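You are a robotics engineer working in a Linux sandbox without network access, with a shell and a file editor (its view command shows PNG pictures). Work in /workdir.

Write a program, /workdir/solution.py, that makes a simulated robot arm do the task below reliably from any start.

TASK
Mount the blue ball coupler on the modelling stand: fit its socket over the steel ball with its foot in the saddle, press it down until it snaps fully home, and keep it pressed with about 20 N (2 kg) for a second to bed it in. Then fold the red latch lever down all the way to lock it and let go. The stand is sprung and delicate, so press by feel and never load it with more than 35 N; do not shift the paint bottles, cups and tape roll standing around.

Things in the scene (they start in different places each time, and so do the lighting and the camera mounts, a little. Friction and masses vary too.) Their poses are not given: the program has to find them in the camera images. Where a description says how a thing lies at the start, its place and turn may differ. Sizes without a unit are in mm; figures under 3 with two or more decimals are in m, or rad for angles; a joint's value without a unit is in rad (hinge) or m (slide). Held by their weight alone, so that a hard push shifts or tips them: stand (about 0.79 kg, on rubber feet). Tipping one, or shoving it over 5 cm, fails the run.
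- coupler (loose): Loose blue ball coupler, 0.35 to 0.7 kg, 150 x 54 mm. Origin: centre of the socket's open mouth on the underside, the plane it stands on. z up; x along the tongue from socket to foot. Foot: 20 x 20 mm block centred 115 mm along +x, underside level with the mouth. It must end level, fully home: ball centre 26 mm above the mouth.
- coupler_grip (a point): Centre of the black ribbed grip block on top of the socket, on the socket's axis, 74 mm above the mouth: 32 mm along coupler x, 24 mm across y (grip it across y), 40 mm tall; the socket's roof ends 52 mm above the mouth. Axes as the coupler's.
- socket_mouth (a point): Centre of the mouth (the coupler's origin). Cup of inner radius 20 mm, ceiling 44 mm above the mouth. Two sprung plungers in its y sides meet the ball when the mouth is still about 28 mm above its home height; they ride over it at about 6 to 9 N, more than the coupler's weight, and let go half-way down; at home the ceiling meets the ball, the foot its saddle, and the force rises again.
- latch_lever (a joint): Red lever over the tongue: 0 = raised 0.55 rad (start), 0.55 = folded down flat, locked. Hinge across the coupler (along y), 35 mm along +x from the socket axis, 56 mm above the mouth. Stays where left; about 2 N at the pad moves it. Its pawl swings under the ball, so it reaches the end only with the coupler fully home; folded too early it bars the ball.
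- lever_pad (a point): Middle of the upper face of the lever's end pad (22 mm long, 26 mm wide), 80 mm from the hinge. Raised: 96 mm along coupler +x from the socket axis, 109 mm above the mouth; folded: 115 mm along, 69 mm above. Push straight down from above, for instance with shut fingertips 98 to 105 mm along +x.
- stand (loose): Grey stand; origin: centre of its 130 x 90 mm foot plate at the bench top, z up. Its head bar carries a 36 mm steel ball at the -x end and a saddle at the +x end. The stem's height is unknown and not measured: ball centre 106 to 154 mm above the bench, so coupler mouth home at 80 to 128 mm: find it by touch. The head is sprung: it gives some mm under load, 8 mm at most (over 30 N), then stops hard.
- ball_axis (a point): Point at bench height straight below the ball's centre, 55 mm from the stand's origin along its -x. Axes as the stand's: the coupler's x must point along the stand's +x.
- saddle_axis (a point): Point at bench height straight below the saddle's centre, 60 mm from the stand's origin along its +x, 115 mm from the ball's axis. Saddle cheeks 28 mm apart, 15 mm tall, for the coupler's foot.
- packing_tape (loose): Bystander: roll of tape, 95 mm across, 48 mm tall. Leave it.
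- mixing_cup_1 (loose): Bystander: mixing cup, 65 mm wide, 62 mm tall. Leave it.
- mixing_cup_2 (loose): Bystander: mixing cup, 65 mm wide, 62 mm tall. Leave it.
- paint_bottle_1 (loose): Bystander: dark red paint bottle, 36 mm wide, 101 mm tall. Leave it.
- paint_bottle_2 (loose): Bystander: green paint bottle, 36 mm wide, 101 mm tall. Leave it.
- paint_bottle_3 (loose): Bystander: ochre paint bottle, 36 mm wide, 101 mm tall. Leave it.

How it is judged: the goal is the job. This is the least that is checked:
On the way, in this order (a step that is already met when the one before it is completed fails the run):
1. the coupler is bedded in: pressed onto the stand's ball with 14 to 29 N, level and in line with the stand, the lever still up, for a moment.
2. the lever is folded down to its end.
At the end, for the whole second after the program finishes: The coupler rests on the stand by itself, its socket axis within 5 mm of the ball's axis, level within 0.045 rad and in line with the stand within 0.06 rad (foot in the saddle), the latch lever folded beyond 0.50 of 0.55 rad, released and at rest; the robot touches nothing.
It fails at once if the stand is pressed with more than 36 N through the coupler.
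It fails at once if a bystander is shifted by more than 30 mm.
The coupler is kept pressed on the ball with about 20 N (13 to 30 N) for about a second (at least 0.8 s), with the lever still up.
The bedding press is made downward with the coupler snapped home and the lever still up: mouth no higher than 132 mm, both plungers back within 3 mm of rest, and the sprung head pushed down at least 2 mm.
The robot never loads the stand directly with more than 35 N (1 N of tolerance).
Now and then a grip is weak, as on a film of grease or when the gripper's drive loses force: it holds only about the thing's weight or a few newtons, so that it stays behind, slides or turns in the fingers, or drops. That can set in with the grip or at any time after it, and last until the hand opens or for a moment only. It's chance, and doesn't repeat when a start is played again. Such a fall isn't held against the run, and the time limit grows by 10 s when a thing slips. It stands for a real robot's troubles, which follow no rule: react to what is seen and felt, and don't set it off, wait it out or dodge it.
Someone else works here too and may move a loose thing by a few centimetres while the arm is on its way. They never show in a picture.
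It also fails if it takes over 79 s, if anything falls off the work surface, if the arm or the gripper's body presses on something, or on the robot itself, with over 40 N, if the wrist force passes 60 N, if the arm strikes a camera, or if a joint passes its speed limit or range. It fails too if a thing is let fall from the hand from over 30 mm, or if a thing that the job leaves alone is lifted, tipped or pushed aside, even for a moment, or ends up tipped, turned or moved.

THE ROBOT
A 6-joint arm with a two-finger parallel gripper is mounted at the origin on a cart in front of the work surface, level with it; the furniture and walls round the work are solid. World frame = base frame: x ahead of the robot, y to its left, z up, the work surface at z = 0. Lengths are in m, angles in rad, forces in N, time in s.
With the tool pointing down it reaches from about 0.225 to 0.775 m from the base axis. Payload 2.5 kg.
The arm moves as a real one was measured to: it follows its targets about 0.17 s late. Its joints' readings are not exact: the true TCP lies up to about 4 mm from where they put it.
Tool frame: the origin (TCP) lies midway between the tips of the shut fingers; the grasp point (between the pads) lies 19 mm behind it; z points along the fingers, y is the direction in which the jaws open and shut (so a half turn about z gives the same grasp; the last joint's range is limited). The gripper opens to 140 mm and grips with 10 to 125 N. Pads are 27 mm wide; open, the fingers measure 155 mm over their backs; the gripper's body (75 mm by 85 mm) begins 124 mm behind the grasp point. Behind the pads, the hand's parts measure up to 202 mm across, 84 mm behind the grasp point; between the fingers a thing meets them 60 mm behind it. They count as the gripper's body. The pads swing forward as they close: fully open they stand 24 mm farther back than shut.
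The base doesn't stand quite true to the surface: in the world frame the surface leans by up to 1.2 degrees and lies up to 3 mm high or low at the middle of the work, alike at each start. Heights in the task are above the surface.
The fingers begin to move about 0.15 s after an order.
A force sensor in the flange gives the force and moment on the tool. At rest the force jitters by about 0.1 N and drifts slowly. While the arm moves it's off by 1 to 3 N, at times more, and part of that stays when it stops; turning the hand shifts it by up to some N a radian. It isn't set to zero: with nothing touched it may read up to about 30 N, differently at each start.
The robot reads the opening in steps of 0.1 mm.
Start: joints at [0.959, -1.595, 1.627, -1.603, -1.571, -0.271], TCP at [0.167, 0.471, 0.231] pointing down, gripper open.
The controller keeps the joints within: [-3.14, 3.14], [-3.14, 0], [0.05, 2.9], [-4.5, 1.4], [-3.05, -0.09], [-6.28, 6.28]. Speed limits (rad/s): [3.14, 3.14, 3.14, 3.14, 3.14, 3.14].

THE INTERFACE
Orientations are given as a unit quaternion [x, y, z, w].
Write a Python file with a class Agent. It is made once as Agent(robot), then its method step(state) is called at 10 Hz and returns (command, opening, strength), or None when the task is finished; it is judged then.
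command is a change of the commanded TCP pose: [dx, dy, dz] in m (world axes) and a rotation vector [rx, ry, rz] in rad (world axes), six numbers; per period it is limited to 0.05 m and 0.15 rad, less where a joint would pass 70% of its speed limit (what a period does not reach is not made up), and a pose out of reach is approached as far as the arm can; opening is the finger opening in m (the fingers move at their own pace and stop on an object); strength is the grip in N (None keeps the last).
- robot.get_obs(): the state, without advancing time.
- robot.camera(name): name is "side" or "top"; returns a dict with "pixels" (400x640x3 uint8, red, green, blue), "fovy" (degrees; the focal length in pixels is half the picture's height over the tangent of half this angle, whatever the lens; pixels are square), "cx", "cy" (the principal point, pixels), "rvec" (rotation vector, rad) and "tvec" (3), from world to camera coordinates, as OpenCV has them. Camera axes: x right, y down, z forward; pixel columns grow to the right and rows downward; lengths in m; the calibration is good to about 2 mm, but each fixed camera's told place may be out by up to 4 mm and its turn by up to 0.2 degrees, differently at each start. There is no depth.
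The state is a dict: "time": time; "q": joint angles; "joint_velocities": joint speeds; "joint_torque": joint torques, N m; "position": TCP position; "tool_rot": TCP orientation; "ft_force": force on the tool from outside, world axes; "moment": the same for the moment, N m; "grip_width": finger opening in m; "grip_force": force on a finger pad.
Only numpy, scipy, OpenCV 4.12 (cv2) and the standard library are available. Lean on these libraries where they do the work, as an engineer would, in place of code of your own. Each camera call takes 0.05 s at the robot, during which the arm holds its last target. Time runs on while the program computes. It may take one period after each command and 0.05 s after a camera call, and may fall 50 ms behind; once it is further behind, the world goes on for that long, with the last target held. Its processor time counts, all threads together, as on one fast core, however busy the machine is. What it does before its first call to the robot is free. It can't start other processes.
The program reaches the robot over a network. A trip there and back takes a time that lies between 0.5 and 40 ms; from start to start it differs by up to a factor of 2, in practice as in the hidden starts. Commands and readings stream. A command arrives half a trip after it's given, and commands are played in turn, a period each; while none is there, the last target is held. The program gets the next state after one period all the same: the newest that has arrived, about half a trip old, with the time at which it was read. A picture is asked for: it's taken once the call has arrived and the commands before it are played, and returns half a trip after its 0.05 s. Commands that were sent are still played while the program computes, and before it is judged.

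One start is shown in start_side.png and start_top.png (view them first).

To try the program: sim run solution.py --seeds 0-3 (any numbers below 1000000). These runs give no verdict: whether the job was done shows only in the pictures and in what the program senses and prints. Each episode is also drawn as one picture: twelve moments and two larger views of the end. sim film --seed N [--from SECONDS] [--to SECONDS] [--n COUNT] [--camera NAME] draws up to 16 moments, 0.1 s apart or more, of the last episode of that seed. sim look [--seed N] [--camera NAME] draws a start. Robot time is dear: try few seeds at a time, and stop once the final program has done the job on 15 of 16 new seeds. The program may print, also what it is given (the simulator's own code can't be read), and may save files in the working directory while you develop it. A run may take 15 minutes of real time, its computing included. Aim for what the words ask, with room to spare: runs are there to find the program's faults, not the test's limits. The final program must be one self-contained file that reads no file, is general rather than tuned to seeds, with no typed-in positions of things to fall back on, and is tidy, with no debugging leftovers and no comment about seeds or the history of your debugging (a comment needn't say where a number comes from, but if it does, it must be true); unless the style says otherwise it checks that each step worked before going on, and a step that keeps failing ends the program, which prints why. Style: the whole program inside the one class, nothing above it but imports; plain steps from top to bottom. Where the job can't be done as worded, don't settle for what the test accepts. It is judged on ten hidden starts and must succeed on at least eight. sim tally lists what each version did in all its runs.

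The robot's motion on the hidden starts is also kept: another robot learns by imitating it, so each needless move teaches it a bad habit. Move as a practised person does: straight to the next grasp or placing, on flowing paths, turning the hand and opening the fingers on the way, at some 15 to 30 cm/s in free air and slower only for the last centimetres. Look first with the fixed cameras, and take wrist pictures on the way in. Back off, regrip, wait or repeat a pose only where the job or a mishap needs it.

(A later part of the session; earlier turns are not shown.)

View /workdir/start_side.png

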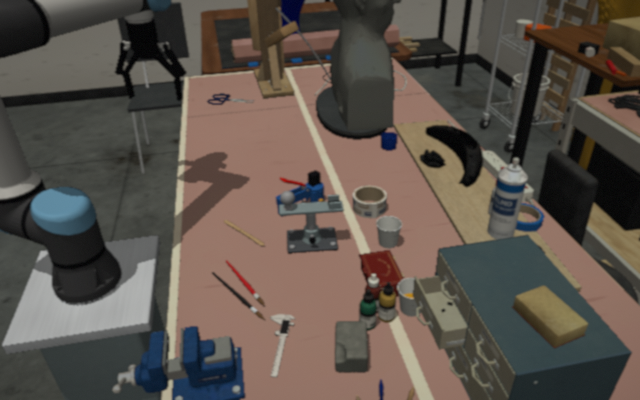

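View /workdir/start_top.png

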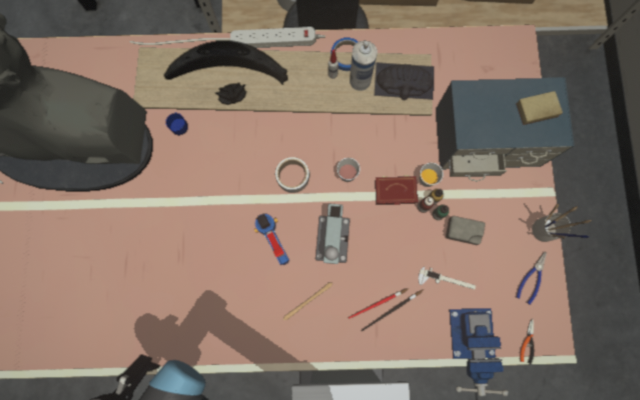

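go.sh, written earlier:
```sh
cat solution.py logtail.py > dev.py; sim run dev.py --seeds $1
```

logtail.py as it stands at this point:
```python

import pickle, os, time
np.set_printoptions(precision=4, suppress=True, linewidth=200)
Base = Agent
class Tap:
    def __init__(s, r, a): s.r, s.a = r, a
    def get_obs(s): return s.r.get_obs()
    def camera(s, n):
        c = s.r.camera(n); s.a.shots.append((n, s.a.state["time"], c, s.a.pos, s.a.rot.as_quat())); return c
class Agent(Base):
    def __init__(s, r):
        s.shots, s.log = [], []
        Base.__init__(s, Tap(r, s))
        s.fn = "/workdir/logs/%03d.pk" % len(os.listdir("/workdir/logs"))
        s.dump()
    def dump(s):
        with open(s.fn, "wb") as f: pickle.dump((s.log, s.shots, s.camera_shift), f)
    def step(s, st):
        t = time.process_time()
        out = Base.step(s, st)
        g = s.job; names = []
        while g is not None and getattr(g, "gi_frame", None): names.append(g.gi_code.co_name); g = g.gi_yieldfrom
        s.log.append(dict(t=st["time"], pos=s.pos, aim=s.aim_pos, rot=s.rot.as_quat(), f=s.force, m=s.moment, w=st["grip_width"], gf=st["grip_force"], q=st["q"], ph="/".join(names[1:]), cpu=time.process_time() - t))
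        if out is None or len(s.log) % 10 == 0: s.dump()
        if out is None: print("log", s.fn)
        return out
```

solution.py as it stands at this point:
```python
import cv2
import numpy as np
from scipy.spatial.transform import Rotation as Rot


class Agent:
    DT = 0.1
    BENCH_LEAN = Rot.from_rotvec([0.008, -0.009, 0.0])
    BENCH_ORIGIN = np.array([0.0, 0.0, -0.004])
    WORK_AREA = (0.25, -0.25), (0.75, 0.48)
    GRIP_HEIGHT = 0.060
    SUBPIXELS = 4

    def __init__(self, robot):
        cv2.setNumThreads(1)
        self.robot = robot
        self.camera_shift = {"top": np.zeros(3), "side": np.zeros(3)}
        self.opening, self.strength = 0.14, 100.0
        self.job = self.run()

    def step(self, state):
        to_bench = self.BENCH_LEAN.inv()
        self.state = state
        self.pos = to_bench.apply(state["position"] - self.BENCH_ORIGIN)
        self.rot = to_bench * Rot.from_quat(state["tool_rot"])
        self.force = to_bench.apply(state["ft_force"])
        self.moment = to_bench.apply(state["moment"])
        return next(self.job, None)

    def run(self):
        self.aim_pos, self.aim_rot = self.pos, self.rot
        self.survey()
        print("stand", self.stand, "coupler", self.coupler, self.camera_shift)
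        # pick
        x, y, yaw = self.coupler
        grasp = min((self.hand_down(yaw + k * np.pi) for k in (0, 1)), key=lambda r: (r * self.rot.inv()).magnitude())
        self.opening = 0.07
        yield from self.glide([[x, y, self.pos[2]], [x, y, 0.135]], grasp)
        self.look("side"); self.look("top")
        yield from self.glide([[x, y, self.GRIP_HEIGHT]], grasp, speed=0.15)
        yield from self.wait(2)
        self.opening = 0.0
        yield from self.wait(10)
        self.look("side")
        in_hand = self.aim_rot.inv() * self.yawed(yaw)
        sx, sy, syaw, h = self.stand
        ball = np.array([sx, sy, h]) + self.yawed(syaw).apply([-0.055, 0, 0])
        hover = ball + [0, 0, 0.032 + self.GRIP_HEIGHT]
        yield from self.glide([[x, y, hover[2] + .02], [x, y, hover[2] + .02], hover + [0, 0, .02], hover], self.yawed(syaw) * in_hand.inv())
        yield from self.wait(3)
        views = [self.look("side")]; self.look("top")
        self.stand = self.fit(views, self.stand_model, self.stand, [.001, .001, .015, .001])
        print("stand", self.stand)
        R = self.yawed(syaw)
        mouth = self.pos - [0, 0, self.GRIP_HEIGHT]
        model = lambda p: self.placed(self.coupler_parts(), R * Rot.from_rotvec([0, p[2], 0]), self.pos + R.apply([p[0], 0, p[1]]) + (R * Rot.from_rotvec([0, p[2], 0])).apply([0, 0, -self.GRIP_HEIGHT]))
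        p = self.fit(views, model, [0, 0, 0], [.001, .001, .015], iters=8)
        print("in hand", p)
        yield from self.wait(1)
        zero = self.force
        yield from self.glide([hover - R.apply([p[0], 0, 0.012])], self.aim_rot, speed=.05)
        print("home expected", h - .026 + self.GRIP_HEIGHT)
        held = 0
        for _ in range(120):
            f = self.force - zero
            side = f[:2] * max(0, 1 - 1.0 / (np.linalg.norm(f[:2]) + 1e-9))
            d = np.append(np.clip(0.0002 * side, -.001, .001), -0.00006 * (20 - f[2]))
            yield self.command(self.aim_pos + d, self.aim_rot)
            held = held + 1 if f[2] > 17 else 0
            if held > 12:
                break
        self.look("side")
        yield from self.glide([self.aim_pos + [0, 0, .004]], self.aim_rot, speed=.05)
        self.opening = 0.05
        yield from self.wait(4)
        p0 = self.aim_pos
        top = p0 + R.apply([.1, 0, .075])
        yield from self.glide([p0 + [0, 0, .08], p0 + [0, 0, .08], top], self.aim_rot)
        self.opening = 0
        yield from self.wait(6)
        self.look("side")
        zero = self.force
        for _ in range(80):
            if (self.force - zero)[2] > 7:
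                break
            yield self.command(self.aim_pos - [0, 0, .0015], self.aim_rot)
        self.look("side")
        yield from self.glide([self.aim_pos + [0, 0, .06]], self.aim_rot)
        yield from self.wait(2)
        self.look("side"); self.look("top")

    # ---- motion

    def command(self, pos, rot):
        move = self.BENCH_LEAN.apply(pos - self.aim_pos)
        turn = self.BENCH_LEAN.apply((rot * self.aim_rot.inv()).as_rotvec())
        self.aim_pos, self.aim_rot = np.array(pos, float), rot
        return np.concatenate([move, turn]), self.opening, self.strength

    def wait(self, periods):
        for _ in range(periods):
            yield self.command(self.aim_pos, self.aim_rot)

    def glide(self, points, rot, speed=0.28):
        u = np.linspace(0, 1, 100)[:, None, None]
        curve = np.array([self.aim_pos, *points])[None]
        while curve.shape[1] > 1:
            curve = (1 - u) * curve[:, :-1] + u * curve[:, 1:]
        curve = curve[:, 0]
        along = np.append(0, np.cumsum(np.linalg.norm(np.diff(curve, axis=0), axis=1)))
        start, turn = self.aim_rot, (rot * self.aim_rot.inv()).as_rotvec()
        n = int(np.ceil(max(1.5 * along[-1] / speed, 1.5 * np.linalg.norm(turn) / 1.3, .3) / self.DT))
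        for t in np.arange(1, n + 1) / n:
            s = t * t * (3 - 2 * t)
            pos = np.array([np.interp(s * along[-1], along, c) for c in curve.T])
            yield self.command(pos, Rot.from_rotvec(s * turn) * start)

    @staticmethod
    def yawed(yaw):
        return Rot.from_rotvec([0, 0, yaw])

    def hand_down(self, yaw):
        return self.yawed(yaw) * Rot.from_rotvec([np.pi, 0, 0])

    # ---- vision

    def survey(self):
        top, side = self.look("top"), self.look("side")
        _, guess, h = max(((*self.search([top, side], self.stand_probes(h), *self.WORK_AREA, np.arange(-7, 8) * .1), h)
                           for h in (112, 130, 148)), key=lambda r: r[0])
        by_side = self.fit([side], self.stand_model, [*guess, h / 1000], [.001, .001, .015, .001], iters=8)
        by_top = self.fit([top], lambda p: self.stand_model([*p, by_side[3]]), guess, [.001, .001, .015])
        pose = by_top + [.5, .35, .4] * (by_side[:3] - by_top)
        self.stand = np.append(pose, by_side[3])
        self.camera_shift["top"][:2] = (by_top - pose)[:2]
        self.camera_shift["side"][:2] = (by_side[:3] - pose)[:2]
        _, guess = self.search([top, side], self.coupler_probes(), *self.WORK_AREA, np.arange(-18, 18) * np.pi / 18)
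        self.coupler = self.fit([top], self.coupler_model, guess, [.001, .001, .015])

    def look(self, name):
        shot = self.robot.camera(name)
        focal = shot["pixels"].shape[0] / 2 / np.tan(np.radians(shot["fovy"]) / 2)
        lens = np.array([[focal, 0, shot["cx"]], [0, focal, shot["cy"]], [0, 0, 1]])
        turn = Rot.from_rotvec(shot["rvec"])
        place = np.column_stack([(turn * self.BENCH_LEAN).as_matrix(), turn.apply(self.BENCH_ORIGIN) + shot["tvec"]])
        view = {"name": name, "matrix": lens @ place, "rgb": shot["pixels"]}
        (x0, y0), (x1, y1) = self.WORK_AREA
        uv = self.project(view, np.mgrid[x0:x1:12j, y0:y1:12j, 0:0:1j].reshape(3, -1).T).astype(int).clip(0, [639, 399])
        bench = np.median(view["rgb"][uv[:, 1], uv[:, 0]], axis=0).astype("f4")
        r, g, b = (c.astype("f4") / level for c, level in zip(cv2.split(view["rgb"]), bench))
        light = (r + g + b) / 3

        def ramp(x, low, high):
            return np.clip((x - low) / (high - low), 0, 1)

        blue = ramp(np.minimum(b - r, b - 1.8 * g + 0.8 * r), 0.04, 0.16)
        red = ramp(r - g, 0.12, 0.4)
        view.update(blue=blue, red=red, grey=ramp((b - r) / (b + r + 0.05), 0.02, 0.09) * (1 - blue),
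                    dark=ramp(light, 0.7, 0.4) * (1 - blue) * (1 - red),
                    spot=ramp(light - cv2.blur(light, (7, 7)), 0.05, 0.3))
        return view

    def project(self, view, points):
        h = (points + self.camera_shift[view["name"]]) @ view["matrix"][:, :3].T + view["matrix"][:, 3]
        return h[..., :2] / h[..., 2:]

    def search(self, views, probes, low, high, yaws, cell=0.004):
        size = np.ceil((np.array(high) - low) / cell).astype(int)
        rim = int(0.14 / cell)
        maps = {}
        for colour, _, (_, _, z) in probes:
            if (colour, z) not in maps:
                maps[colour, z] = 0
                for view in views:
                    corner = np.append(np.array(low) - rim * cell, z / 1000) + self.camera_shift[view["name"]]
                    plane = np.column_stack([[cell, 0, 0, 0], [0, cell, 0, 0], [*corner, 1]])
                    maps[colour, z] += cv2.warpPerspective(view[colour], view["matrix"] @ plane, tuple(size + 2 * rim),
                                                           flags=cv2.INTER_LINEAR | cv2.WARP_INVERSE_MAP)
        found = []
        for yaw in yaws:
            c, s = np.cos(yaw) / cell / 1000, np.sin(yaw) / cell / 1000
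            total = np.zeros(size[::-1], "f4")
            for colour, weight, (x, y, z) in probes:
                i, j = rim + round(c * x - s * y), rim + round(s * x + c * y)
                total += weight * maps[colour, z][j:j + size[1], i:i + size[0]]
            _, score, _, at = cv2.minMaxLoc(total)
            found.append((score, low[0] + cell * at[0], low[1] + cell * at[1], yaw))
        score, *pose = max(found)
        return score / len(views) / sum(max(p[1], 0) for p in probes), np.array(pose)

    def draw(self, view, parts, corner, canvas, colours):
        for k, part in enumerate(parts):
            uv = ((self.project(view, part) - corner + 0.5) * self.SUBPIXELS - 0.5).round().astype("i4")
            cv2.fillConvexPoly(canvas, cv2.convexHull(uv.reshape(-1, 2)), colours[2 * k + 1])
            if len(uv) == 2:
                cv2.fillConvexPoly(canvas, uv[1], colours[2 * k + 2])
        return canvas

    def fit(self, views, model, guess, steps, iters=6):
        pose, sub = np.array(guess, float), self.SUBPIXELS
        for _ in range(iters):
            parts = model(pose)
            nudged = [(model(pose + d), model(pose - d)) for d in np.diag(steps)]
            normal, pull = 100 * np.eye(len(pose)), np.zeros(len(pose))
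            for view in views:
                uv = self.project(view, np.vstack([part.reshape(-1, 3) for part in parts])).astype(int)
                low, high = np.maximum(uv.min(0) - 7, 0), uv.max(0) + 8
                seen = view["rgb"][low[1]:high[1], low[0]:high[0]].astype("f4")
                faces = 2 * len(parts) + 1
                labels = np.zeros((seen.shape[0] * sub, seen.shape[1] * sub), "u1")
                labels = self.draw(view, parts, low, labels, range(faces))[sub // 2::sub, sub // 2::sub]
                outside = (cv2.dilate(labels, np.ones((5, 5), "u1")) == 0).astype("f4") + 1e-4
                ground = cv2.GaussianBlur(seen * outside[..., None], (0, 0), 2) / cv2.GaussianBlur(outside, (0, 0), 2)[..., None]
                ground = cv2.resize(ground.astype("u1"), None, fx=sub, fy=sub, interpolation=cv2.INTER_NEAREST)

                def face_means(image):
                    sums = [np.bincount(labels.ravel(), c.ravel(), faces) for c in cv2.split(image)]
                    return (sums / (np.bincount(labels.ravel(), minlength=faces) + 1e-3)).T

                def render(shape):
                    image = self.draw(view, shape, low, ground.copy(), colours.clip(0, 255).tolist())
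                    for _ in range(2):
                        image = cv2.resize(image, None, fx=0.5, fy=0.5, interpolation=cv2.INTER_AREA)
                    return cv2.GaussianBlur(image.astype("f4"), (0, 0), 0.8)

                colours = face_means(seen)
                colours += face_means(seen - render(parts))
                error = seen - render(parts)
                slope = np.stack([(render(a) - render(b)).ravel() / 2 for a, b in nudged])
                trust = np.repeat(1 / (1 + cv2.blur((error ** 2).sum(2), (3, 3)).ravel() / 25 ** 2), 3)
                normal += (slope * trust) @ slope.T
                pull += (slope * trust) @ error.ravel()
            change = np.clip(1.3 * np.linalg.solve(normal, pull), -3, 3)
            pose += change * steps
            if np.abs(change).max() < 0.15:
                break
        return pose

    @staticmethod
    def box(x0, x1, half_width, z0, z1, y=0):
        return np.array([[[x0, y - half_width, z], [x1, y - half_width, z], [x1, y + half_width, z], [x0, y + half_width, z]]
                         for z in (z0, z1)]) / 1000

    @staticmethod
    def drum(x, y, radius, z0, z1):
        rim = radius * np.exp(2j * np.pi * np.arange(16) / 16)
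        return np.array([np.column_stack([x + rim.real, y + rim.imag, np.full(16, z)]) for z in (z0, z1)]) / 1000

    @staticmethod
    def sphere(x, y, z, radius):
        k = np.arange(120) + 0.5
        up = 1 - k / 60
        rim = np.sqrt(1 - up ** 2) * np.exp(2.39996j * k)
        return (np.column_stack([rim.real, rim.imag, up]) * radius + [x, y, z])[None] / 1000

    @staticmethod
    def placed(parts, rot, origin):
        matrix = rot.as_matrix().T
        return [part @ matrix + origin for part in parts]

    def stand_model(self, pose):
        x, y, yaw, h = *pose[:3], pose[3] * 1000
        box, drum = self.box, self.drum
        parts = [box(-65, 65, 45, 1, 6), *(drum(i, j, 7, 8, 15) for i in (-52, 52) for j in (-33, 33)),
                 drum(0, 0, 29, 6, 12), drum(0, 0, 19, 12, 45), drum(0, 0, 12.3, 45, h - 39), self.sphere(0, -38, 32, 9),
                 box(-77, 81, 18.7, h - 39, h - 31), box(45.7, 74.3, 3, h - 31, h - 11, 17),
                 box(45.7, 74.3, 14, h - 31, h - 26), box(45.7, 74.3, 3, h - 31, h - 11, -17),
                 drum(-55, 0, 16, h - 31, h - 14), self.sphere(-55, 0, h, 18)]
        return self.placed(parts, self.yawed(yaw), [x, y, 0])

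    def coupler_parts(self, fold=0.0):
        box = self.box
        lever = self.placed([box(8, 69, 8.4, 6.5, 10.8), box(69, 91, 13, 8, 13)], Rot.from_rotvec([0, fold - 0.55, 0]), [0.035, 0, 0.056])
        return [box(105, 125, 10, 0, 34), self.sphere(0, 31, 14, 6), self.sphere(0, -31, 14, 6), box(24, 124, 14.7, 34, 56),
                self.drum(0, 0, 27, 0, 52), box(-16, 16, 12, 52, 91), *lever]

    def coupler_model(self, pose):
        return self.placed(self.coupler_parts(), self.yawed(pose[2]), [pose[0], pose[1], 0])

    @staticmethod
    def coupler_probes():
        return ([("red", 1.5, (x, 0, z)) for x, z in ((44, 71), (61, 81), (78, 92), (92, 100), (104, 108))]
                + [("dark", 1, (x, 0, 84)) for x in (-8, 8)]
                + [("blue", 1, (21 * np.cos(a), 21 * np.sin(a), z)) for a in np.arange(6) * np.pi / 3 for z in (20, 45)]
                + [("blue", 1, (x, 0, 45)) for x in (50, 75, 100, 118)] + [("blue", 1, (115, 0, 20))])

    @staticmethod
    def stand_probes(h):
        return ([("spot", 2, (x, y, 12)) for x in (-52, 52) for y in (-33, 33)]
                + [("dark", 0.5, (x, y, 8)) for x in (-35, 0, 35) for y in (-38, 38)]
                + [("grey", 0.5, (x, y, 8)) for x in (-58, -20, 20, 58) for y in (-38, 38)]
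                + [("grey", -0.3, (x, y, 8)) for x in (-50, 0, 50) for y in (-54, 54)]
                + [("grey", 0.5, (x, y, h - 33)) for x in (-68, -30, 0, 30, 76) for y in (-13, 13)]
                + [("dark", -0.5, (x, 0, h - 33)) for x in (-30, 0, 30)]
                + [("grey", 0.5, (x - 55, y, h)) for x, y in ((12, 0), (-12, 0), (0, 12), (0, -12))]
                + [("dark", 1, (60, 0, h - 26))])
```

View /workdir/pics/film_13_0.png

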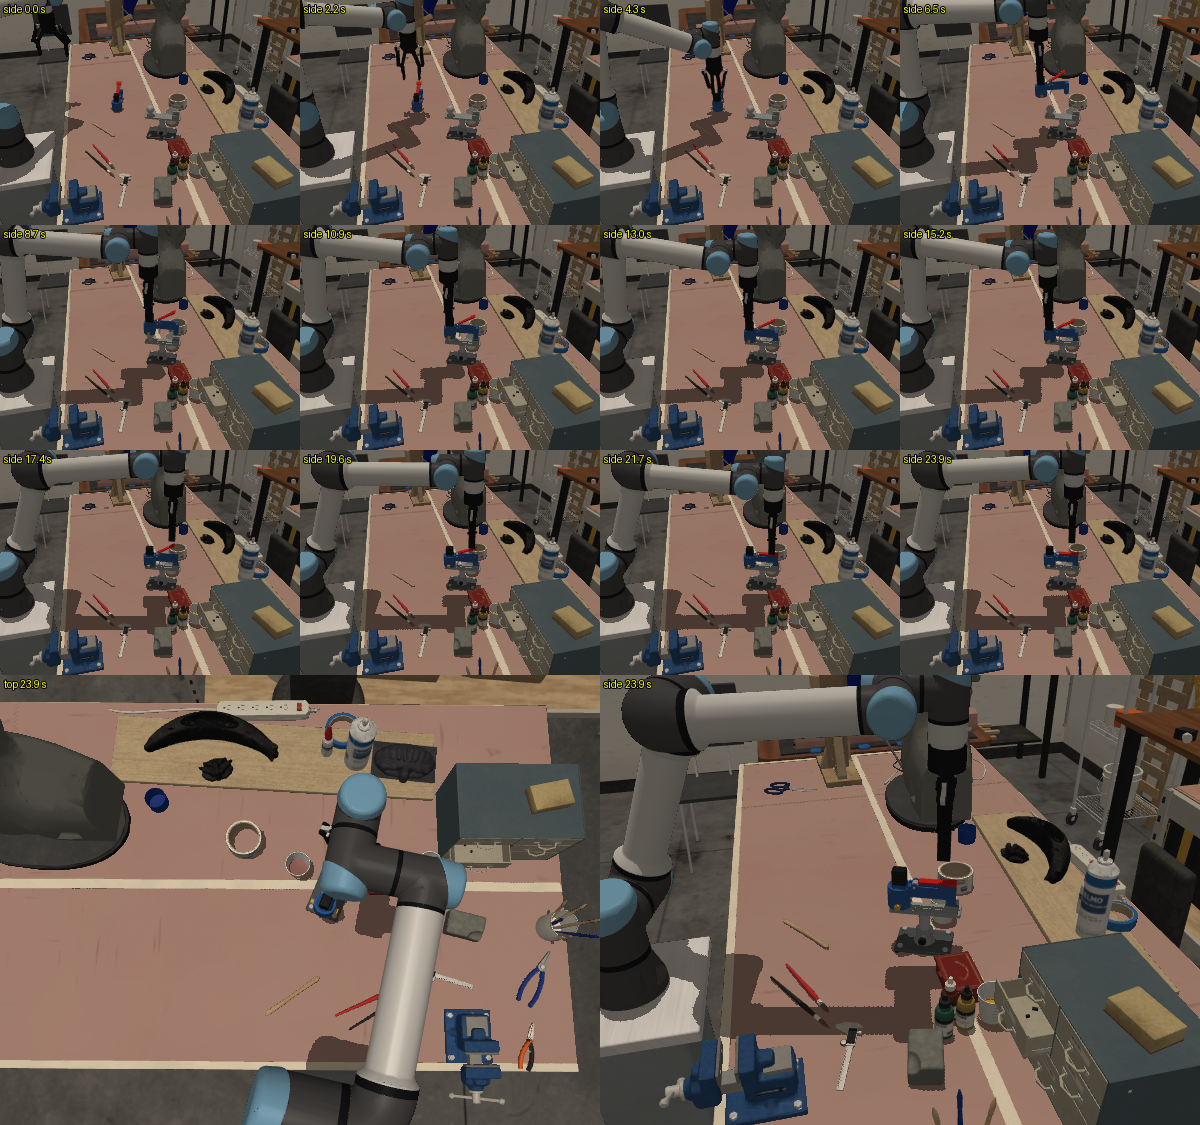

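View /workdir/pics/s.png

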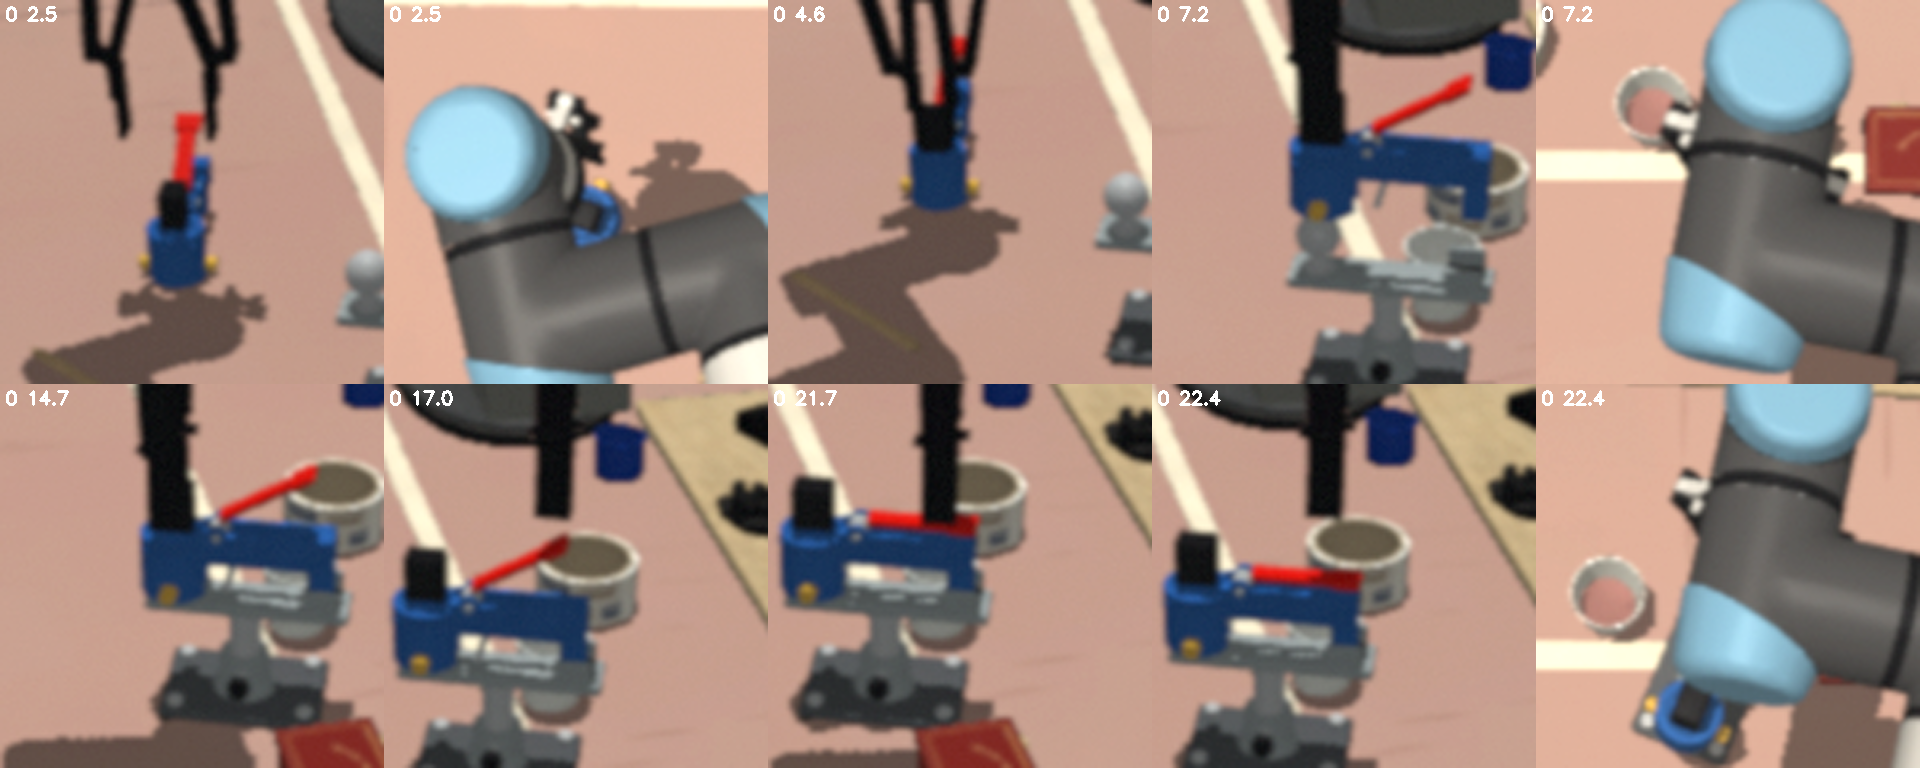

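```bash
cd /workdir; cat > head.py <<'E'
import cv2
import numpy as np
from scipy.spatial.transform import Rotation as Rot


class Agent:
    """Mounts the ball coupler on the stand, beds it in and folds its latch lever.

    The job is the generator run(); each value it yields is one period's command.
    All poses are in the bench frame: the world frame tilted so that the bench top is z = 0.
    """

    DT = 0.1
    TRIES = 4
    BENCH_LEAN = Rot.from_rotvec([0.008, -0.009, 0.0])    # estimated from camera pictures
    BENCH_ORIGIN = np.array([0.0, 0.0, -0.004])
    WORK_AREA = (0.25, -0.25), (0.75, 0.48)               # where things are searched for
    UP = np.array([0.0, 0.0, 1.0])

    GRIP_HEIGHT = 0.060       # fingertips above the mouth, a little clear of the socket's roof
    OVER_COUPLER = 0.135      # fingertips above the mouth, clear of the raised lever
    OVER_BALL = 0.032         # mouth above the ball's centre, clear of the ball
    HOME_DEPTH = 0.026        # mouth below the ball's centre when home
    SENSOR_ARM = 0.38         # from the force sensor down to the mouth
    BEDDING_FORCE = 20.0
    LEVER_FORCE = 8.0
    SUBPIXELS = 4

    def __init__(self, robot):
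        cv2.setNumThreads(1)
        self.robot = robot
        self.camera_shift = {"top": np.zeros(3), "side": np.zeros(3)}
        self.opening, self.strength = 0.14, 100.0
        self.wrenches = []
        self.job = self.run()

    def step(self, state):
        to_bench = self.BENCH_LEAN.inv()
        self.state = state
        self.pos = to_bench.apply(state["position"] - self.BENCH_ORIGIN)
        self.rot = to_bench * Rot.from_quat(state["tool_rot"])
        self.force = to_bench.apply(state["ft_force"])
        self.moment = to_bench.apply(state["moment"])
        self.wrenches = [*self.wrenches[-2:], (self.force, self.moment)]
        try:
            return next(self.job, None)
        except RuntimeError as reason:
            print("Giving up:", reason)
            return None

    # ------------------------------------------------------------------ the job

    def run(self):
        self.aim_pos, self.aim_rot = self.pos, self.rot
        self.lookout = self.pos
        self.survey()

        for _ in range(self.TRIES):
            if (yield from self.pick()) and (yield from self.carry()) and (yield from self.mount()):
                break
            yield from self.recover()
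        else:
            raise RuntimeError("the coupler could not be mounted")
        yield from self.let_go()

        for _ in range(self.TRIES):
            if (yield from self.fold_lever()):
                print("Done: coupler bedded in and locked")
                return
        raise RuntimeError("the lever does not fold to its end")

    def pick(self):
        """Grip the block across its y axis, after a last look in case the coupler was moved."""
        self.opening = 0.07
        for _ in range(self.TRIES):
            x, y, yaw = self.coupler
            hand = min((self.hand_down(yaw + half_turn) for half_turn in (0, np.pi)),
                       key=lambda rot: (rot * self.aim_rot.inv()).magnitude())
            yield from self.glide([[x, y, max(self.aim_pos[2], self.OVER_COUPLER)], [x, y, self.OVER_COUPLER]], hand,
                                  end_speed=0.05)
            seen, moved = self.track_coupler()
            if not seen:
                yield from self.step_back_and_survey()
            elif not moved:
                break
        else:
            raise RuntimeError("the coupler is not where it is looked for")

        self.picked_at = np.array([x, y, self.GRIP_HEIGHT]), hand
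        self.coupler_in_hand = hand.inv() * self.yawed(yaw)
        free, _ = self.resting_wrench()
        if not (yield from self.glide([self.picked_at[0]], hand, speed=0.15, start_speed=0.05,
                                      stop_if=lambda: self.force[2] - free[2] > 10)):
            return self.mishap("the fingers met something on the way down")
        yield from self.wait(1)
        self.opening = 0.0
        yield from self.wait(10, until=lambda: self.state["grip_force"] > self.strength / 2)
        return self.holding() or self.mishap("the grip block is not between the fingers")

    def carry(self):
        """Lift clear of the stand, then turn in line with it on the way to just above the ball."""
        goal, hand = self.hand_over_ball(np.zeros(3), 0.0)
        high = np.append(self.aim_pos[:2], goal[2] + 0.015)
        arrived = yield from self.glide([high, high, goal + 0.015 * self.UP, goal], hand, turn_from=0.3,
                                        stop_if=lambda: not self.holding())
        return arrived or self.mishap("the coupler slipped out of the fingers")

    def mount(self):
        """Line the socket up with the ball by eye, then press it home by feel."""
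        for _ in range(self.TRIES):
            if not (yield from self.line_up()):
                return False
            over_ball = self.aim_pos
            if (yield from self.press_home()):
                return True
            if not self.holding():
                return False
            yield from self.glide([over_ball], self.aim_rot, speed=0.05)
        raise RuntimeError("the coupler does not go home on the ball")

    def line_up(self):
        """Compare the held coupler with the stand in one side picture, so that camera and arm errors cancel."""
        for _ in range(self.TRIES):
            yield from self.wait(8, until=lambda: np.linalg.norm(self.pos - self.aim_pos) < 0.001)
            if not self.holding():
                return self.mishap("the coupler slipped out of the fingers")
            view = self.look("side")
            self.track_stand(view)
            along, drop, pitch = self.coupler_in_fingers(view)
            print("in hand", along, drop, pitch, self.stand)
            if abs(pitch) > 0.15 or abs(drop) > 0.014 or abs(along) > 0.016:
                return self.mishap("the coupler has shifted in the fingers")
            offset = np.array([along, 0, drop if abs(drop) > 0.006 else 0])
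            goal, hand = self.hand_over_ball(offset, pitch if abs(pitch) > 0.025 else 0.0)
            if np.linalg.norm(goal - self.aim_pos) < 0.015 and (hand * self.aim_rot.inv()).magnitude() < 0.05:
                self.unloaded = self.resting_wrench()
                self.home_height = goal[2] - self.OVER_BALL - self.HOME_DEPTH
                self.grip_offset = offset
                yield from self.glide([goal, goal - 0.016 * self.UP], hand, speed=0.06, end_speed=0.015)
                return True
            yield from self.glide([goal], hand)
        raise RuntimeError("the socket cannot be lined up with the ball")

    def press_home(self):
        """Sink at a rate set by the force still missing, giving way sideways while the ball finds the socket."""
        free_force, free_moment = self.unloaded
        pressed_for = 0.0
        print("home", self.home_height, self.aim_pos)
        for _ in range(100):
            load = self.force[2] - free_force[2]
            twist = self.moment - free_moment
            sideways = np.array([-twist[1], twist[0], 0]) / self.SENSOR_ARM
            above_home = self.pos[2] - self.home_height
            move = -0.00008 * (self.BEDDING_FORCE - load) * self.UP
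            if above_home > 0.010:
                move *= np.clip(1.2 - np.linalg.norm(sideways) / 2.5, 0.2, 1)
                move += np.clip(0.00022 * sideways, -0.001, 0.001)
            yield self.command(self.aim_pos + move, self.aim_rot)

            if not self.holding():
                return self.mishap("the coupler slipped out of the fingers")
            pressed_for = pressed_for + self.DT if abs(load - self.BEDDING_FORCE) < 3 else 0.0
            if pressed_for > 0.25 and above_home > 0.004:
                return self.mishap("the coupler stopped short of home")
            if pressed_for > 1.15:
                print("pressed", load, above_home, self.aim_pos, self.force - free_force, twist)
                return self.seated(self.look("side")) or self.mishap("the coupler does not sit level on the stand")
        return self.mishap("the bedding force was not reached")

    def let_go(self):
        """Take the load off the sprung head while the fingers open, and note where the coupler rests."""
        self.opening = 0.045
        yield from self.glide([self.aim_pos + 0.005 * self.UP], self.aim_rot, speed=0.03)
        yield from self.wait(10, until=lambda: self.state["grip_width"] > 0.03)
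        if self.state["grip_width"] <= 0.03:
            raise RuntimeError("the fingers do not open")
        self.mouth = self.aim_pos - self.GRIP_HEIGHT * self.UP + self.yawed(self.stand[2]).apply(self.grip_offset)
        self.mouth[2] = self.stand[3] - self.HOME_DEPTH

    def fold_lever(self):
        """Arc over to the lever's pad, shutting the fingers on the way, and push it down to its stop."""
        def over_pad(height):
            return self.mouth + self.yawed(self.stand[2]).apply([0.102, 0, height])

        def shut_when_clear():
            if self.pos[2] > self.mouth[2] + 0.095:
                self.opening = 0.0

        hand = self.hand_down(np.arctan2(*self.aim_rot.apply([1, 0, 0])[1::-1]))
        high = np.append(self.aim_pos[:2], over_pad(0.155)[2])
        yield from self.glide([high, over_pad(0.16), over_pad(0.124)], hand, speed=0.2, end_speed=0.04,
                              stop_if=shut_when_clear)
        self.opening = 0.0
        free, _ = self.resting_wrench()
        for _ in range(60):
            load = self.force[2] - free[2]
            height = self.aim_pos[2] - self.mouth[2]
            if load > (14 if height > 0.08 else self.LEVER_FORCE) or height < 0.052:
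                break
            yield self.command(self.aim_pos - np.clip((height - 0.068) / 4, 0.001, 0.004) * self.UP, hand)
        stopped_at = self.pos[2] - self.mouth[2]

        yield from self.glide([over_pad(0.13)], hand, speed=0.2)
        view = self.look("side")
        before = self.ball_centre()
        self.track_stand(view)
        self.mouth += self.ball_centre() - before
        fold = self.lever_fold(view)
        print("lever", load, stopped_at, fold)
        if not self.seated(view):
            raise RuntimeError("the coupler no longer sits on the stand")
        return load > self.LEVER_FORCE and fold > 0.48 or self.mishap("the lever is not down at its end")

    def recover(self):
        """Set down what the hand still holds where it came from, open, and rise for a new grip."""
        spot, hand = self.picked_at
        away = np.linalg.norm(self.pos[:2] - spot[:2])
        if self.holding():
            high = np.append(spot[:2], self.aim_pos[2])
            yield from self.glide([high, np.append(spot[:2], min(high[2], 0.15))], hand, turn_until=0.8,
                                  stop_if=lambda: not self.holding())
            free, _ = self.resting_wrench()
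            yield from self.glide([spot], hand, speed=0.03,
                                  stop_if=lambda: self.force[2] - free[2] > 18 or not self.holding())
            yield from self.wait(1)
        self.opening = 0.07
        yield from self.wait(3)
        if self.aim_pos[2] < self.OVER_COUPLER:
            yield from self.glide([np.append(self.aim_pos[:2], self.OVER_COUPLER)], self.aim_rot)
        if np.linalg.norm(self.pos[:2] - spot[:2]) > 0.05:
            yield from self.step_back_and_survey()

    def step_back_and_survey(self):
        yield from self.glide([np.append(self.aim_pos[:2], 0.28), self.lookout], self.aim_rot)
        self.survey()

    def holding(self):
        return self.opening == 0 and 0.016 < self.state["grip_width"] < 0.028

    def resting_wrench(self):
        return np.mean(self.wrenches, axis=0)

    def ball_centre(self):
        x, y, yaw, height = self.stand
        return np.array([x, y, height]) + self.yawed(yaw).apply([-0.055, 0, 0])

    def hand_over_ball(self, offset, pitch):
        """Hand pose that holds the coupler level over the ball, given how it sits in the fingers."""
        in_line = self.yawed(self.stand[2])
        gripped = in_line * Rot.from_rotvec([0, -pitch, 0])
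        grip_point = self.ball_centre() + (self.OVER_BALL + self.GRIP_HEIGHT) * self.UP
        return grip_point - gripped.apply(offset), gripped * self.coupler_in_hand.inv()

    def mishap(self, what):
        print(f"{self.state['time']:.1f} s: {what}")
        return False

    # ------------------------------------------------------------------ motion

    def command(self, pos, rot):
        move = self.BENCH_LEAN.apply(pos - self.aim_pos)
        turn = self.BENCH_LEAN.apply((rot * self.aim_rot.inv()).as_rotvec())
        self.aim_pos, self.aim_rot = np.array(pos, float), rot
        return np.concatenate([move, turn]), self.opening, self.strength

    def wait(self, periods, until=lambda: False):
        for _ in range(periods):
            if until():
                return
            yield self.command(self.aim_pos, self.aim_rot)

    def glide(self, points, rot, speed=0.27, start_speed=0.0, end_speed=0.0, turn_from=0.0, turn_until=1.0,
              stop_if=lambda: False):
        """Follow the Bezier curve with these control points, turning to rot on the way. False if stopped early."""
        acceleration, turn_rate = 0.7, 1.35
        u = np.linspace(0, 1, 200)
        curve = np.array([self.aim_pos, *points])[:, None]
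        while len(curve) > 1:
            curve = (1 - u[:, None]) * curve[:-1] + u[:, None] * curve[1:]
        start, turn = self.aim_rot, (rot * self.aim_rot.inv()).as_rotvec()
        share = np.clip((u - turn_from) / (turn_until - turn_from), 0, 1)
        share = share ** 2 * (3 - 2 * share)

        lengths = np.maximum(np.linalg.norm(np.diff(curve[0], axis=0), axis=1),
                             np.diff(share) * np.linalg.norm(turn) * speed / turn_rate) + 1e-9
        done = np.cumsum(lengths) - lengths / 2
        speeds = np.sqrt(np.minimum(start_speed ** 2 + 2 * acceleration * done,
                                    end_speed ** 2 + 2 * acceleration * (lengths.sum() - done)))
        times = np.append(0, np.cumsum(lengths / np.minimum(speeds, speed)))
        for t in np.linspace(0, times[-1], int(times[-1] / self.DT) + 2)[1:]:
            if stop_if():
                return False
            pos = np.array([np.interp(t, times, axis) for axis in curve[0].T])
            yield self.command(pos, Rot.from_rotvec(np.interp(t, times, share) * turn) * start)
        return True

    @staticmethod
    def yawed(yaw):
        return Rot.from_rotvec([0, 0, yaw])

    def hand_down(self, yaw):
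        return self.yawed(yaw) * Rot.from_rotvec([np.pi, 0, 0])

    # ------------------------------------------------------------------ finding things

    def survey(self):
        """Find the stand (x, y, yaw, ball height) and the coupler (x, y, yaw) anywhere in the work area."""
        self.camera_shift = {"top": np.zeros(3), "side": np.zeros(3)}
        top, side = self.look("top"), self.look("side")
        score, guess, height = max(((*self.search([top, side], self.stand_probes(h), *self.WORK_AREA, np.arange(-8, 9) * 0.1), h)
                                    for h in (112, 130, 148)), key=lambda found: found[0])
        print("stand score", score)
        if score < 0.4:
            raise RuntimeError("the stand is not to be seen")
        by_side = self.fit(side, self.stand_model, [*guess, height / 1000], [0.001, 0.001, 0.015, 0.001])
        by_top = self.fit(top, lambda pose: self.stand_model([*pose, by_side[3]]), guess, [0.001, 0.001, 0.015])

        # The cameras' calibrations disagree by millimetres: take a weighted mean and shift both onto it.
        pose = by_top + [0.5, 0.35, 0.4] * (by_side[:3] - by_top)
        self.stand = np.append(pose, by_side[3])
        self.camera_shift["top"][:2] = (by_top - pose)[:2]
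        self.camera_shift["side"][:2] = (by_side[:3] - pose)[:2]

        score, guess = self.search([top, side], self.coupler_probes(), *self.WORK_AREA, np.radians(np.arange(0, 360, 10)))
        if score < 0.5:
            raise RuntimeError("the coupler is not to be seen standing on the bench")
        self.coupler = self.fit(top, self.coupler_model, guess, [0.001, 0.001, 0.015])
        print("survey", score, self.stand, self.coupler, by_side[:3] - by_top)

    def search_near(self, view, probes, pose):
        """Best match within some centimetres of pose: its score, its pose, and whether it beats the old place."""
        stayed, _ = self.search([view], probes, pose[:2] - 0.004, pose[:2] + 0.005, pose[2:3], cell=0.002)
        score, found = self.search([view], probes, pose[:2] - 0.08, pose[:2] + 0.08, pose[2] + np.arange(-6, 7) * 0.1)
        print("near", stayed, score, found - pose[:3])
        return score, found, score > stayed + 0.06

    def track_coupler(self):
        """Update the coupler's pose on the bench from the side camera. Returns (seen, moved)."""
        view = self.look("side")
        score, found, moved = self.search_near(view, self.coupler_probes(), self.coupler)
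        if moved:
            in_front = self.stand_model(self.stand) if self.stand[1] < found[1] else []
            self.coupler = self.fit(view, lambda pose: self.coupler_model(pose) + in_front, found, [0.001, 0.001, 0.015])
        return score > 0.3, moved

    def track_stand(self, view):
        """Update the stand's pose from a side picture; the old pose stays unless it has really changed."""
        height = self.stand[3]
        score, found, moved = self.search_near(view, self.stand_probes(round(1000 * height)), self.stand)
        if score < 0.3:
            raise RuntimeError("the stand is no longer to be seen")
        pose = self.fit(view, lambda pose: self.stand_model([*pose, height]), found if moved else self.stand[:3],
                        [0.001, 0.001, 0.015])
        print("stand d", pose - self.stand[:3])
        if np.any(np.abs(pose - self.stand[:3]) > [0.0015, 0.002, 0.025]):
            self.stand = np.append(pose, height)

    def coupler_in_fingers(self, view):
        """How the coupler sits in the fingers: shift along its x and z, and pitch (positive: foot down)."""
        gripped = self.rot * self.coupler_in_hand
        parts = self.placed(self.coupler_parts(), Rot.identity(), -self.GRIP_HEIGHT * self.UP)

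        def model(slip):
            return self.placed(parts, gripped * Rot.from_rotvec([0, slip[2], 0]), self.pos + gripped.apply([slip[0], 0, slip[1]]))

        slips = np.mgrid[-0.021:0.0211:0.003, -0.03:0.0091:0.003, -0.3:1.21:0.05].reshape(3, -1).T
        probes = [probe for probe in self.coupler_probes() if probe[0] != "dark"]
        x, y, z = (np.array([point for _, _, point in probes]) / 1000 - self.GRIP_HEIGHT * self.UP).T
        cos, sin = np.cos(slips[:, 2:]), np.sin(slips[:, 2:])
        points = np.stack([slips[:, :1] + cos * x + sin * z, 0 * cos + y, slips[:, 1:2] - sin * x + cos * z], axis=-1)
        uv = self.project(view, points @ gripped.as_matrix().T + self.pos).astype("f4")
        scores = sum(weight * cv2.remap(view[colour], uv[:, k:k + 1].copy(), None, cv2.INTER_LINEAR)
                     for k, (colour, weight, _) in enumerate(probes))
        return self.fit(view, model, slips[scores.argmax()], [0.001, 0.001, 0.015])

    def mounted_model(self, shift, fold):
        """The coupler on the stand, off its home pose by shift: along, up, pitch."""
        in_line = self.yawed(self.stand[2])
        mouth = self.ball_centre() + in_line.apply([shift[0], 0, shift[1] - self.HOME_DEPTH])
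        return self.placed(self.coupler_parts(fold), in_line * Rot.from_rotvec([0, shift[2], 0]), mouth)

    def seated(self, view):
        fold = self.lever_fold(view)
        along, up, pitch = self.fit(view, lambda shift: self.mounted_model(shift, fold), np.zeros(3), [0.001, 0.001, 0.015])
        print("seated", along, up, pitch, fold)
        return abs(along) < 0.008 and abs(up + 0.003) < 0.009 and abs(pitch) < 0.06

    def lever_fold(self, view):
        """The lever's angle: the one that puts most red under its arm and pad."""
        def redness(fold):
            arm, pad = (part.mean(axis=(0, 1)) for part in self.mounted_model(np.zeros(3), fold)[-2:])
            uv = self.project(view, np.linspace(arm, pad, 12)).astype("f4")
            return cv2.remap(view["red"], uv[None], None, cv2.INTER_LINEAR).mean()

        guess = max(np.linspace(0, 0.55, 12), key=redness)
        return self.fit(view, lambda p: self.mounted_model([p[1], p[2], 0], p[0]), [guess, 0, 0], [0.015, 0.001, 0.001])[0]

    # ------------------------------------------------------------------ picture processing

E
python3 - <<'E'
s=open('solution.py').read()
t=s[s.index('    def look(self'):]
a=t.index('    def fit(');b=t.index('    @staticmethod\n    def box')
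t=t[:a]+'''    def fit(self, view, model, guess, steps):
        """Refine a pose by robust Gauss-Newton, comparing the picture with a drawing of model(pose)."""
        pose = np.array(guess, float)
        for _ in range(8):
            parts = model(pose)
            seen, render = self.painter(view, parts)
            error = seen - render(parts)
            slope = np.stack([(render(model(pose + d)) - render(model(pose - d))).ravel() / 2 for d in np.diag(steps)])
            trust = np.repeat(1 / (1 + cv2.blur((error ** 2).sum(2), (3, 3)).ravel() / 25 ** 2), 3)
            change = np.linalg.solve((slope * trust) @ slope.T + 100 * np.eye(len(pose)), (slope * trust) @ error.ravel())
            pose += np.clip(1.3 * change, -3, 3) * steps
            if np.abs(change).max() < 0.12:
                break
        return pose

    def painter(self, view, parts):
        """The picture's patch round parts, and a function that draws parts there in that patch's own colours."""
        sub, faces = self.SUBPIXELS, 2 * len(parts) + 1
        uv = self.project(view, np.vstack([part.reshape(-1, 3) for part in parts])).astype(int)
        low, high = np.maximum(uv.min(0) - 7, 0), uv.max(0) + 8
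        seen = view["rgb"][low[1]:high[1], low[0]:high[0]].astype("f4")
        labels = np.zeros((seen.shape[0] * sub, seen.shape[1] * sub), "u1")
        labels = self.draw(view, parts, low, labels, range(faces))[sub // 2::sub, sub // 2::sub]
        outside = (cv2.dilate(labels, np.ones((5, 5), "u1")) == 0).astype("f4") + 1e-4
        ground = cv2.GaussianBlur(seen * outside[..., None], (0, 0), 2) / cv2.GaussianBlur(outside, (0, 0), 2)[..., None]
        ground = cv2.resize(ground.astype("u1"), None, fx=sub, fy=sub, interpolation=cv2.INTER_NEAREST)

        def face_means(image):
            sums = [np.bincount(labels.ravel(), channel.ravel(), faces) for channel in cv2.split(image)]
            return (sums / (np.bincount(labels.ravel(), minlength=faces) + 1e-3)).T

        def render(shape):
            image = self.draw(view, shape, low, ground.copy(), colours.clip(0, 255).tolist())
            for _ in range(2):
                image = cv2.resize(image, None, fx=0.5, fy=0.5, interpolation=cv2.INTER_AREA)
            return cv2.GaussianBlur(image.astype("f4"), (0, 0), 0.8)

        colours = face_means(seen)
        colours += face_means(seen - render(parts))
        return seen, render

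'''+t[b:]
open('solution.py','w').write(open('head.py').read()+t)
s=open('logtail.py').read()
s=s.replace('''        s.fn = "/workdir/logs/%03d.pk" % len(os.listdir("/workdir/logs"))
''','''        for i in range(1000):
            s.fn = "/workdir/logs/%03d.pk" % i
            try: open(s.fn, "x").close(); break
            except FileExistsError: pass
''').replace("len(s.log) % 10 == 0","len(s.log) % 5 == 0")
open('logtail.py','w').write(s)
E
cat > plot.py <<'E'
import pickle,sys,numpy as np,cv2
rows=[]
for a in sys.argv[1:]:
    L,S,_=pickle.load(open('logs/%03d.pk'%int(a),'rb'))
    t=np.array([l['t'] for l in L]);g=lambda k:np.array([l[k] for l in L])
    im=np.full((330,1800,3),255,'u1');sc=1780/max(20,t[-1])
    for s in range(int(t[-1])+1): cv2.line(im,(int(s*sc),0),(int(s*sc),330),(230,)*3);cv2.putText(im,str(s),(int(s*sc),325),0,.4,0)
    for y in range(-10,31,10): cv2.line(im,(0,230-y*7),(1800,230-y*7),(200,)*3)
    def pl(v,c): cv2.polylines(im,[np.c_[t*sc,230-7*v].astype('i4')],False,c,1,cv2.LINE_AA)
    f=g('f')-g('f')[0];m=g('m')-g('m')[0]
    pl(f[:,2],(255,0,0));pl(m[:,0]*10,(0,160,0));pl(m[:,1]*10,(0,0,255));pl(g('pos')[:,2]*100,(0,0,0));pl(g('w')*200,(200,0,200));pl(g('gf')/4,(0,180,220))
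    pl(np.r_[0,np.linalg.norm(np.diff(g('pos'),axis=0),axis=1)/np.diff(t)]*100,(150,150,150))
    cv2.putText(im,a,(5,20),0,.7,0,2);rows.append(im)
cv2.imwrite('pics/p.png',np.vstack(rows))
E
sh go.sh 1-4
```

```text
seed 1: ran (18.87 s, 0.22 s of it while the program computed)
  peaks (forces smoothed over 0.04 s; joint_speed as a share of its limit): {'wrist_N': 18.83, 'joint_speed': 0.35}
  printed:
    stand score 0.6457570946734884
    survey 0.8666593443672612 [0.5768 0.0466 0.3636 0.1313] [0.5861 0.3408 2.975 ] [ 0.0054 -0.0081 -0.0082]
    near 0.9554539806437943 0.9739313665426003 [ 0.004 -0.012 -0.1  ]
    near 0.72546038420304 0.7290499314017918 [0. 0. 0.]
    stand d [ 0.      0.0003 -0.0022]
    in hand 0.0021921961235582834 -0.003973427490434566 0.0002608766097804872 [0.5768 0.0466 0.3636 0.1313]
    home 0.16532621131971845 [0.5234 0.0263 0.2073]
    pressed 20.405139228321787 -0.00459948203587332 [0.5212 0.0286 0.1599] [-8.8626 -2.1135 19.9798] [-0.0149  2.286   0.0842]
    seated -0.0011810054273816222 -0.006274847147450067 -0.021165511039165162 0.00878557522478014
    near 0.5138519121252972 0.5192291425622028 [0. 0. 0.]
    stand d [ 0.0003  0.     -0.0132]
    lever 10.91584468297596 0.06588019877375448 0.5599123678857217
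    seated -0.002812348112384311 -0.002066319377424053 -0.0017089959870231512 0.5599123678857217
    Done: coupler bedded in and locked
    log /workdir/logs/004.pk
seed 2: ran (4.4 s, 0.1 s of it while the program computed)
  peaks (forces smoothed over 0.04 s; joint_speed as a share of its limit): {'wrist_N': 1.1, 'joint_speed': 0.18}; upsets: ['coupler was moved 19 mm at 2.0 s']
  printed:
    stand score 0.7211997819983441
    survey 0.6648473199808372 [ 0.5954  0.0072 -0.3286  0.1191] [0.5569 0.2923 1.4241] [-0.0025  0.0037  0.0179]
    near 0.32175121667250145 0.7554933080133402 [ 0.016  0.004 -0.1  ]
    near 0.6660204473531471 0.7634963269503612 [ 0.     0.012 -0.1  ]
    near 0.6658902438181751 0.76311572092884 [ 0.     0.012 -0.1  ]
    near 0.671823465599204 0.7630733274063974 [ 0.     0.012 -0.1  ]
    Giving up: the coupler is not where it is looked for
    log /workdir/logs/002.pk
seed 3: ran (20.93 s, 0.18 s of it while the program computed)
  peaks (forces smoothed over 0.04 s; joint_speed as a share of its limit): {'wrist_N': 19.28, 'joint_speed': 0.4}; upsets: ['coupler was moved 25 mm at 1.7 s']
  printed:
    stand score 0.794711734937585
    survey 0.8110417060132297 [ 0.5207 -0.0474  0.0665  0.1412] [0.5018 0.1333 2.0765] [ 0.0009 -0.0021 -0.001 ]
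    near 0.6376604044212485 0.7727569724028965 [-0.012  0.024  0.   ]
    near 0.7597987336932488 0.781762033138635 [0.004 0.012 0.1  ]
    near 0.7114021467125934 0.6927581870037577 [ 0. -0.  0.]
    stand d [-0.0001 -0.0001  0.0055]
    in hand 0.015041958241808515 -0.010853341253957784 0.02846347941901585 [ 0.5207 -0.0474  0.0665  0.1412]
    near 0.7117589038351307 0.691142870032269 [ 0. -0.  0.]
    stand d [-0.0001 -0.0002  0.0069]
    in hand 0.014103847727490666 -0.01017702015574629 0.029981174287901285 [ 0.5207 -0.0474  0.0665  0.1412]
    home 0.1849006156606894 [ 0.4515 -0.052   0.2269]
    pressed 19.73648159262106 -0.011959631141656962 [ 0.4537 -0.0442  0.1723] [-10.6055   1.4218  19.562 ] [0.4071 2.6518 0.0638]
    seated 0.0019496014512360828 -0.006940831723446217 -0.01063984468608221 0.007114116185287725
    near 0.6072707798170007 0.5792300182840099 [ 0. -0.  0.]
    stand d [-0.0005 -0.0009 -0.0012]
    lever 9.524758066967813 0.06468253435290347 0.5481174679942615
    seated 0.0026931974677269015 -0.003654635252065263 -0.014652958473910528 0.5481174679942615
    Done: coupler bedded in and locked
    log /workdir/logs/003.pk
seed 4: ran (17.74 s, 0.17 s of it while the program computed)
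  peaks (forces smoothed over 0.04 s; joint_speed as a share of its limit): {'wrist_N': 16.14, 'joint_speed': 0.32}
  printed:
    stand score 0.8172760009765625
    survey 0.8798234327784125 [ 0.6483  0.0101 -0.3371  0.1475] [0.4239 0.2204 5.975 ] [ 0.003  -0.0043  0.007 ]
    near 0.8560114446676003 0.8590014475696491 [0.  0.  0.1]
    near 0.7512819870658543 0.7128834931746774 [0. 0. 0.]
    stand d [-0.0002  0.0003  0.0038]
    in hand -0.002138624308875942 -0.00302647341834892 0.02345396112862066 [ 0.6483  0.0101 -0.3371  0.1475]
    home 0.1814823220569966 [0.5984 0.0276 0.2235]
    pressed 19.79688386941322 -0.0032524372029743287 [0.5977 0.0317 0.1772] [-8.9453  1.9976 19.7735] [ 0.2996  2.2186 -0.0828]
    seated -0.002426933837584048 -0.005649677059854955 0.00488220187517179 0.0046977709040839045
    near 0.6398834974869437 0.6003433725108271 [0. 0. 0.]
    stand d [-0.0002 -0.0006  0.0099]
    lever 9.635260852120012 0.06572744104510603 0.4981482692241539
    seated -0.0020632072003051636 -0.003331214334649918 -0.003273885854059308 0.4981482692241539
    Done: coupler bedded in and locked
    log /workdir/logs/001.pk
seed 1 drawn, picture: /workdir/pics/film_17_1.png
seed 2 drawn, picture: /workdir/pics/film_17_2.png
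seed 3 drawn, picture: /workdir/pics/film_17_3.png
seed 4 drawn, picture: /workdir/pics/film_17_4.png
4 run
```

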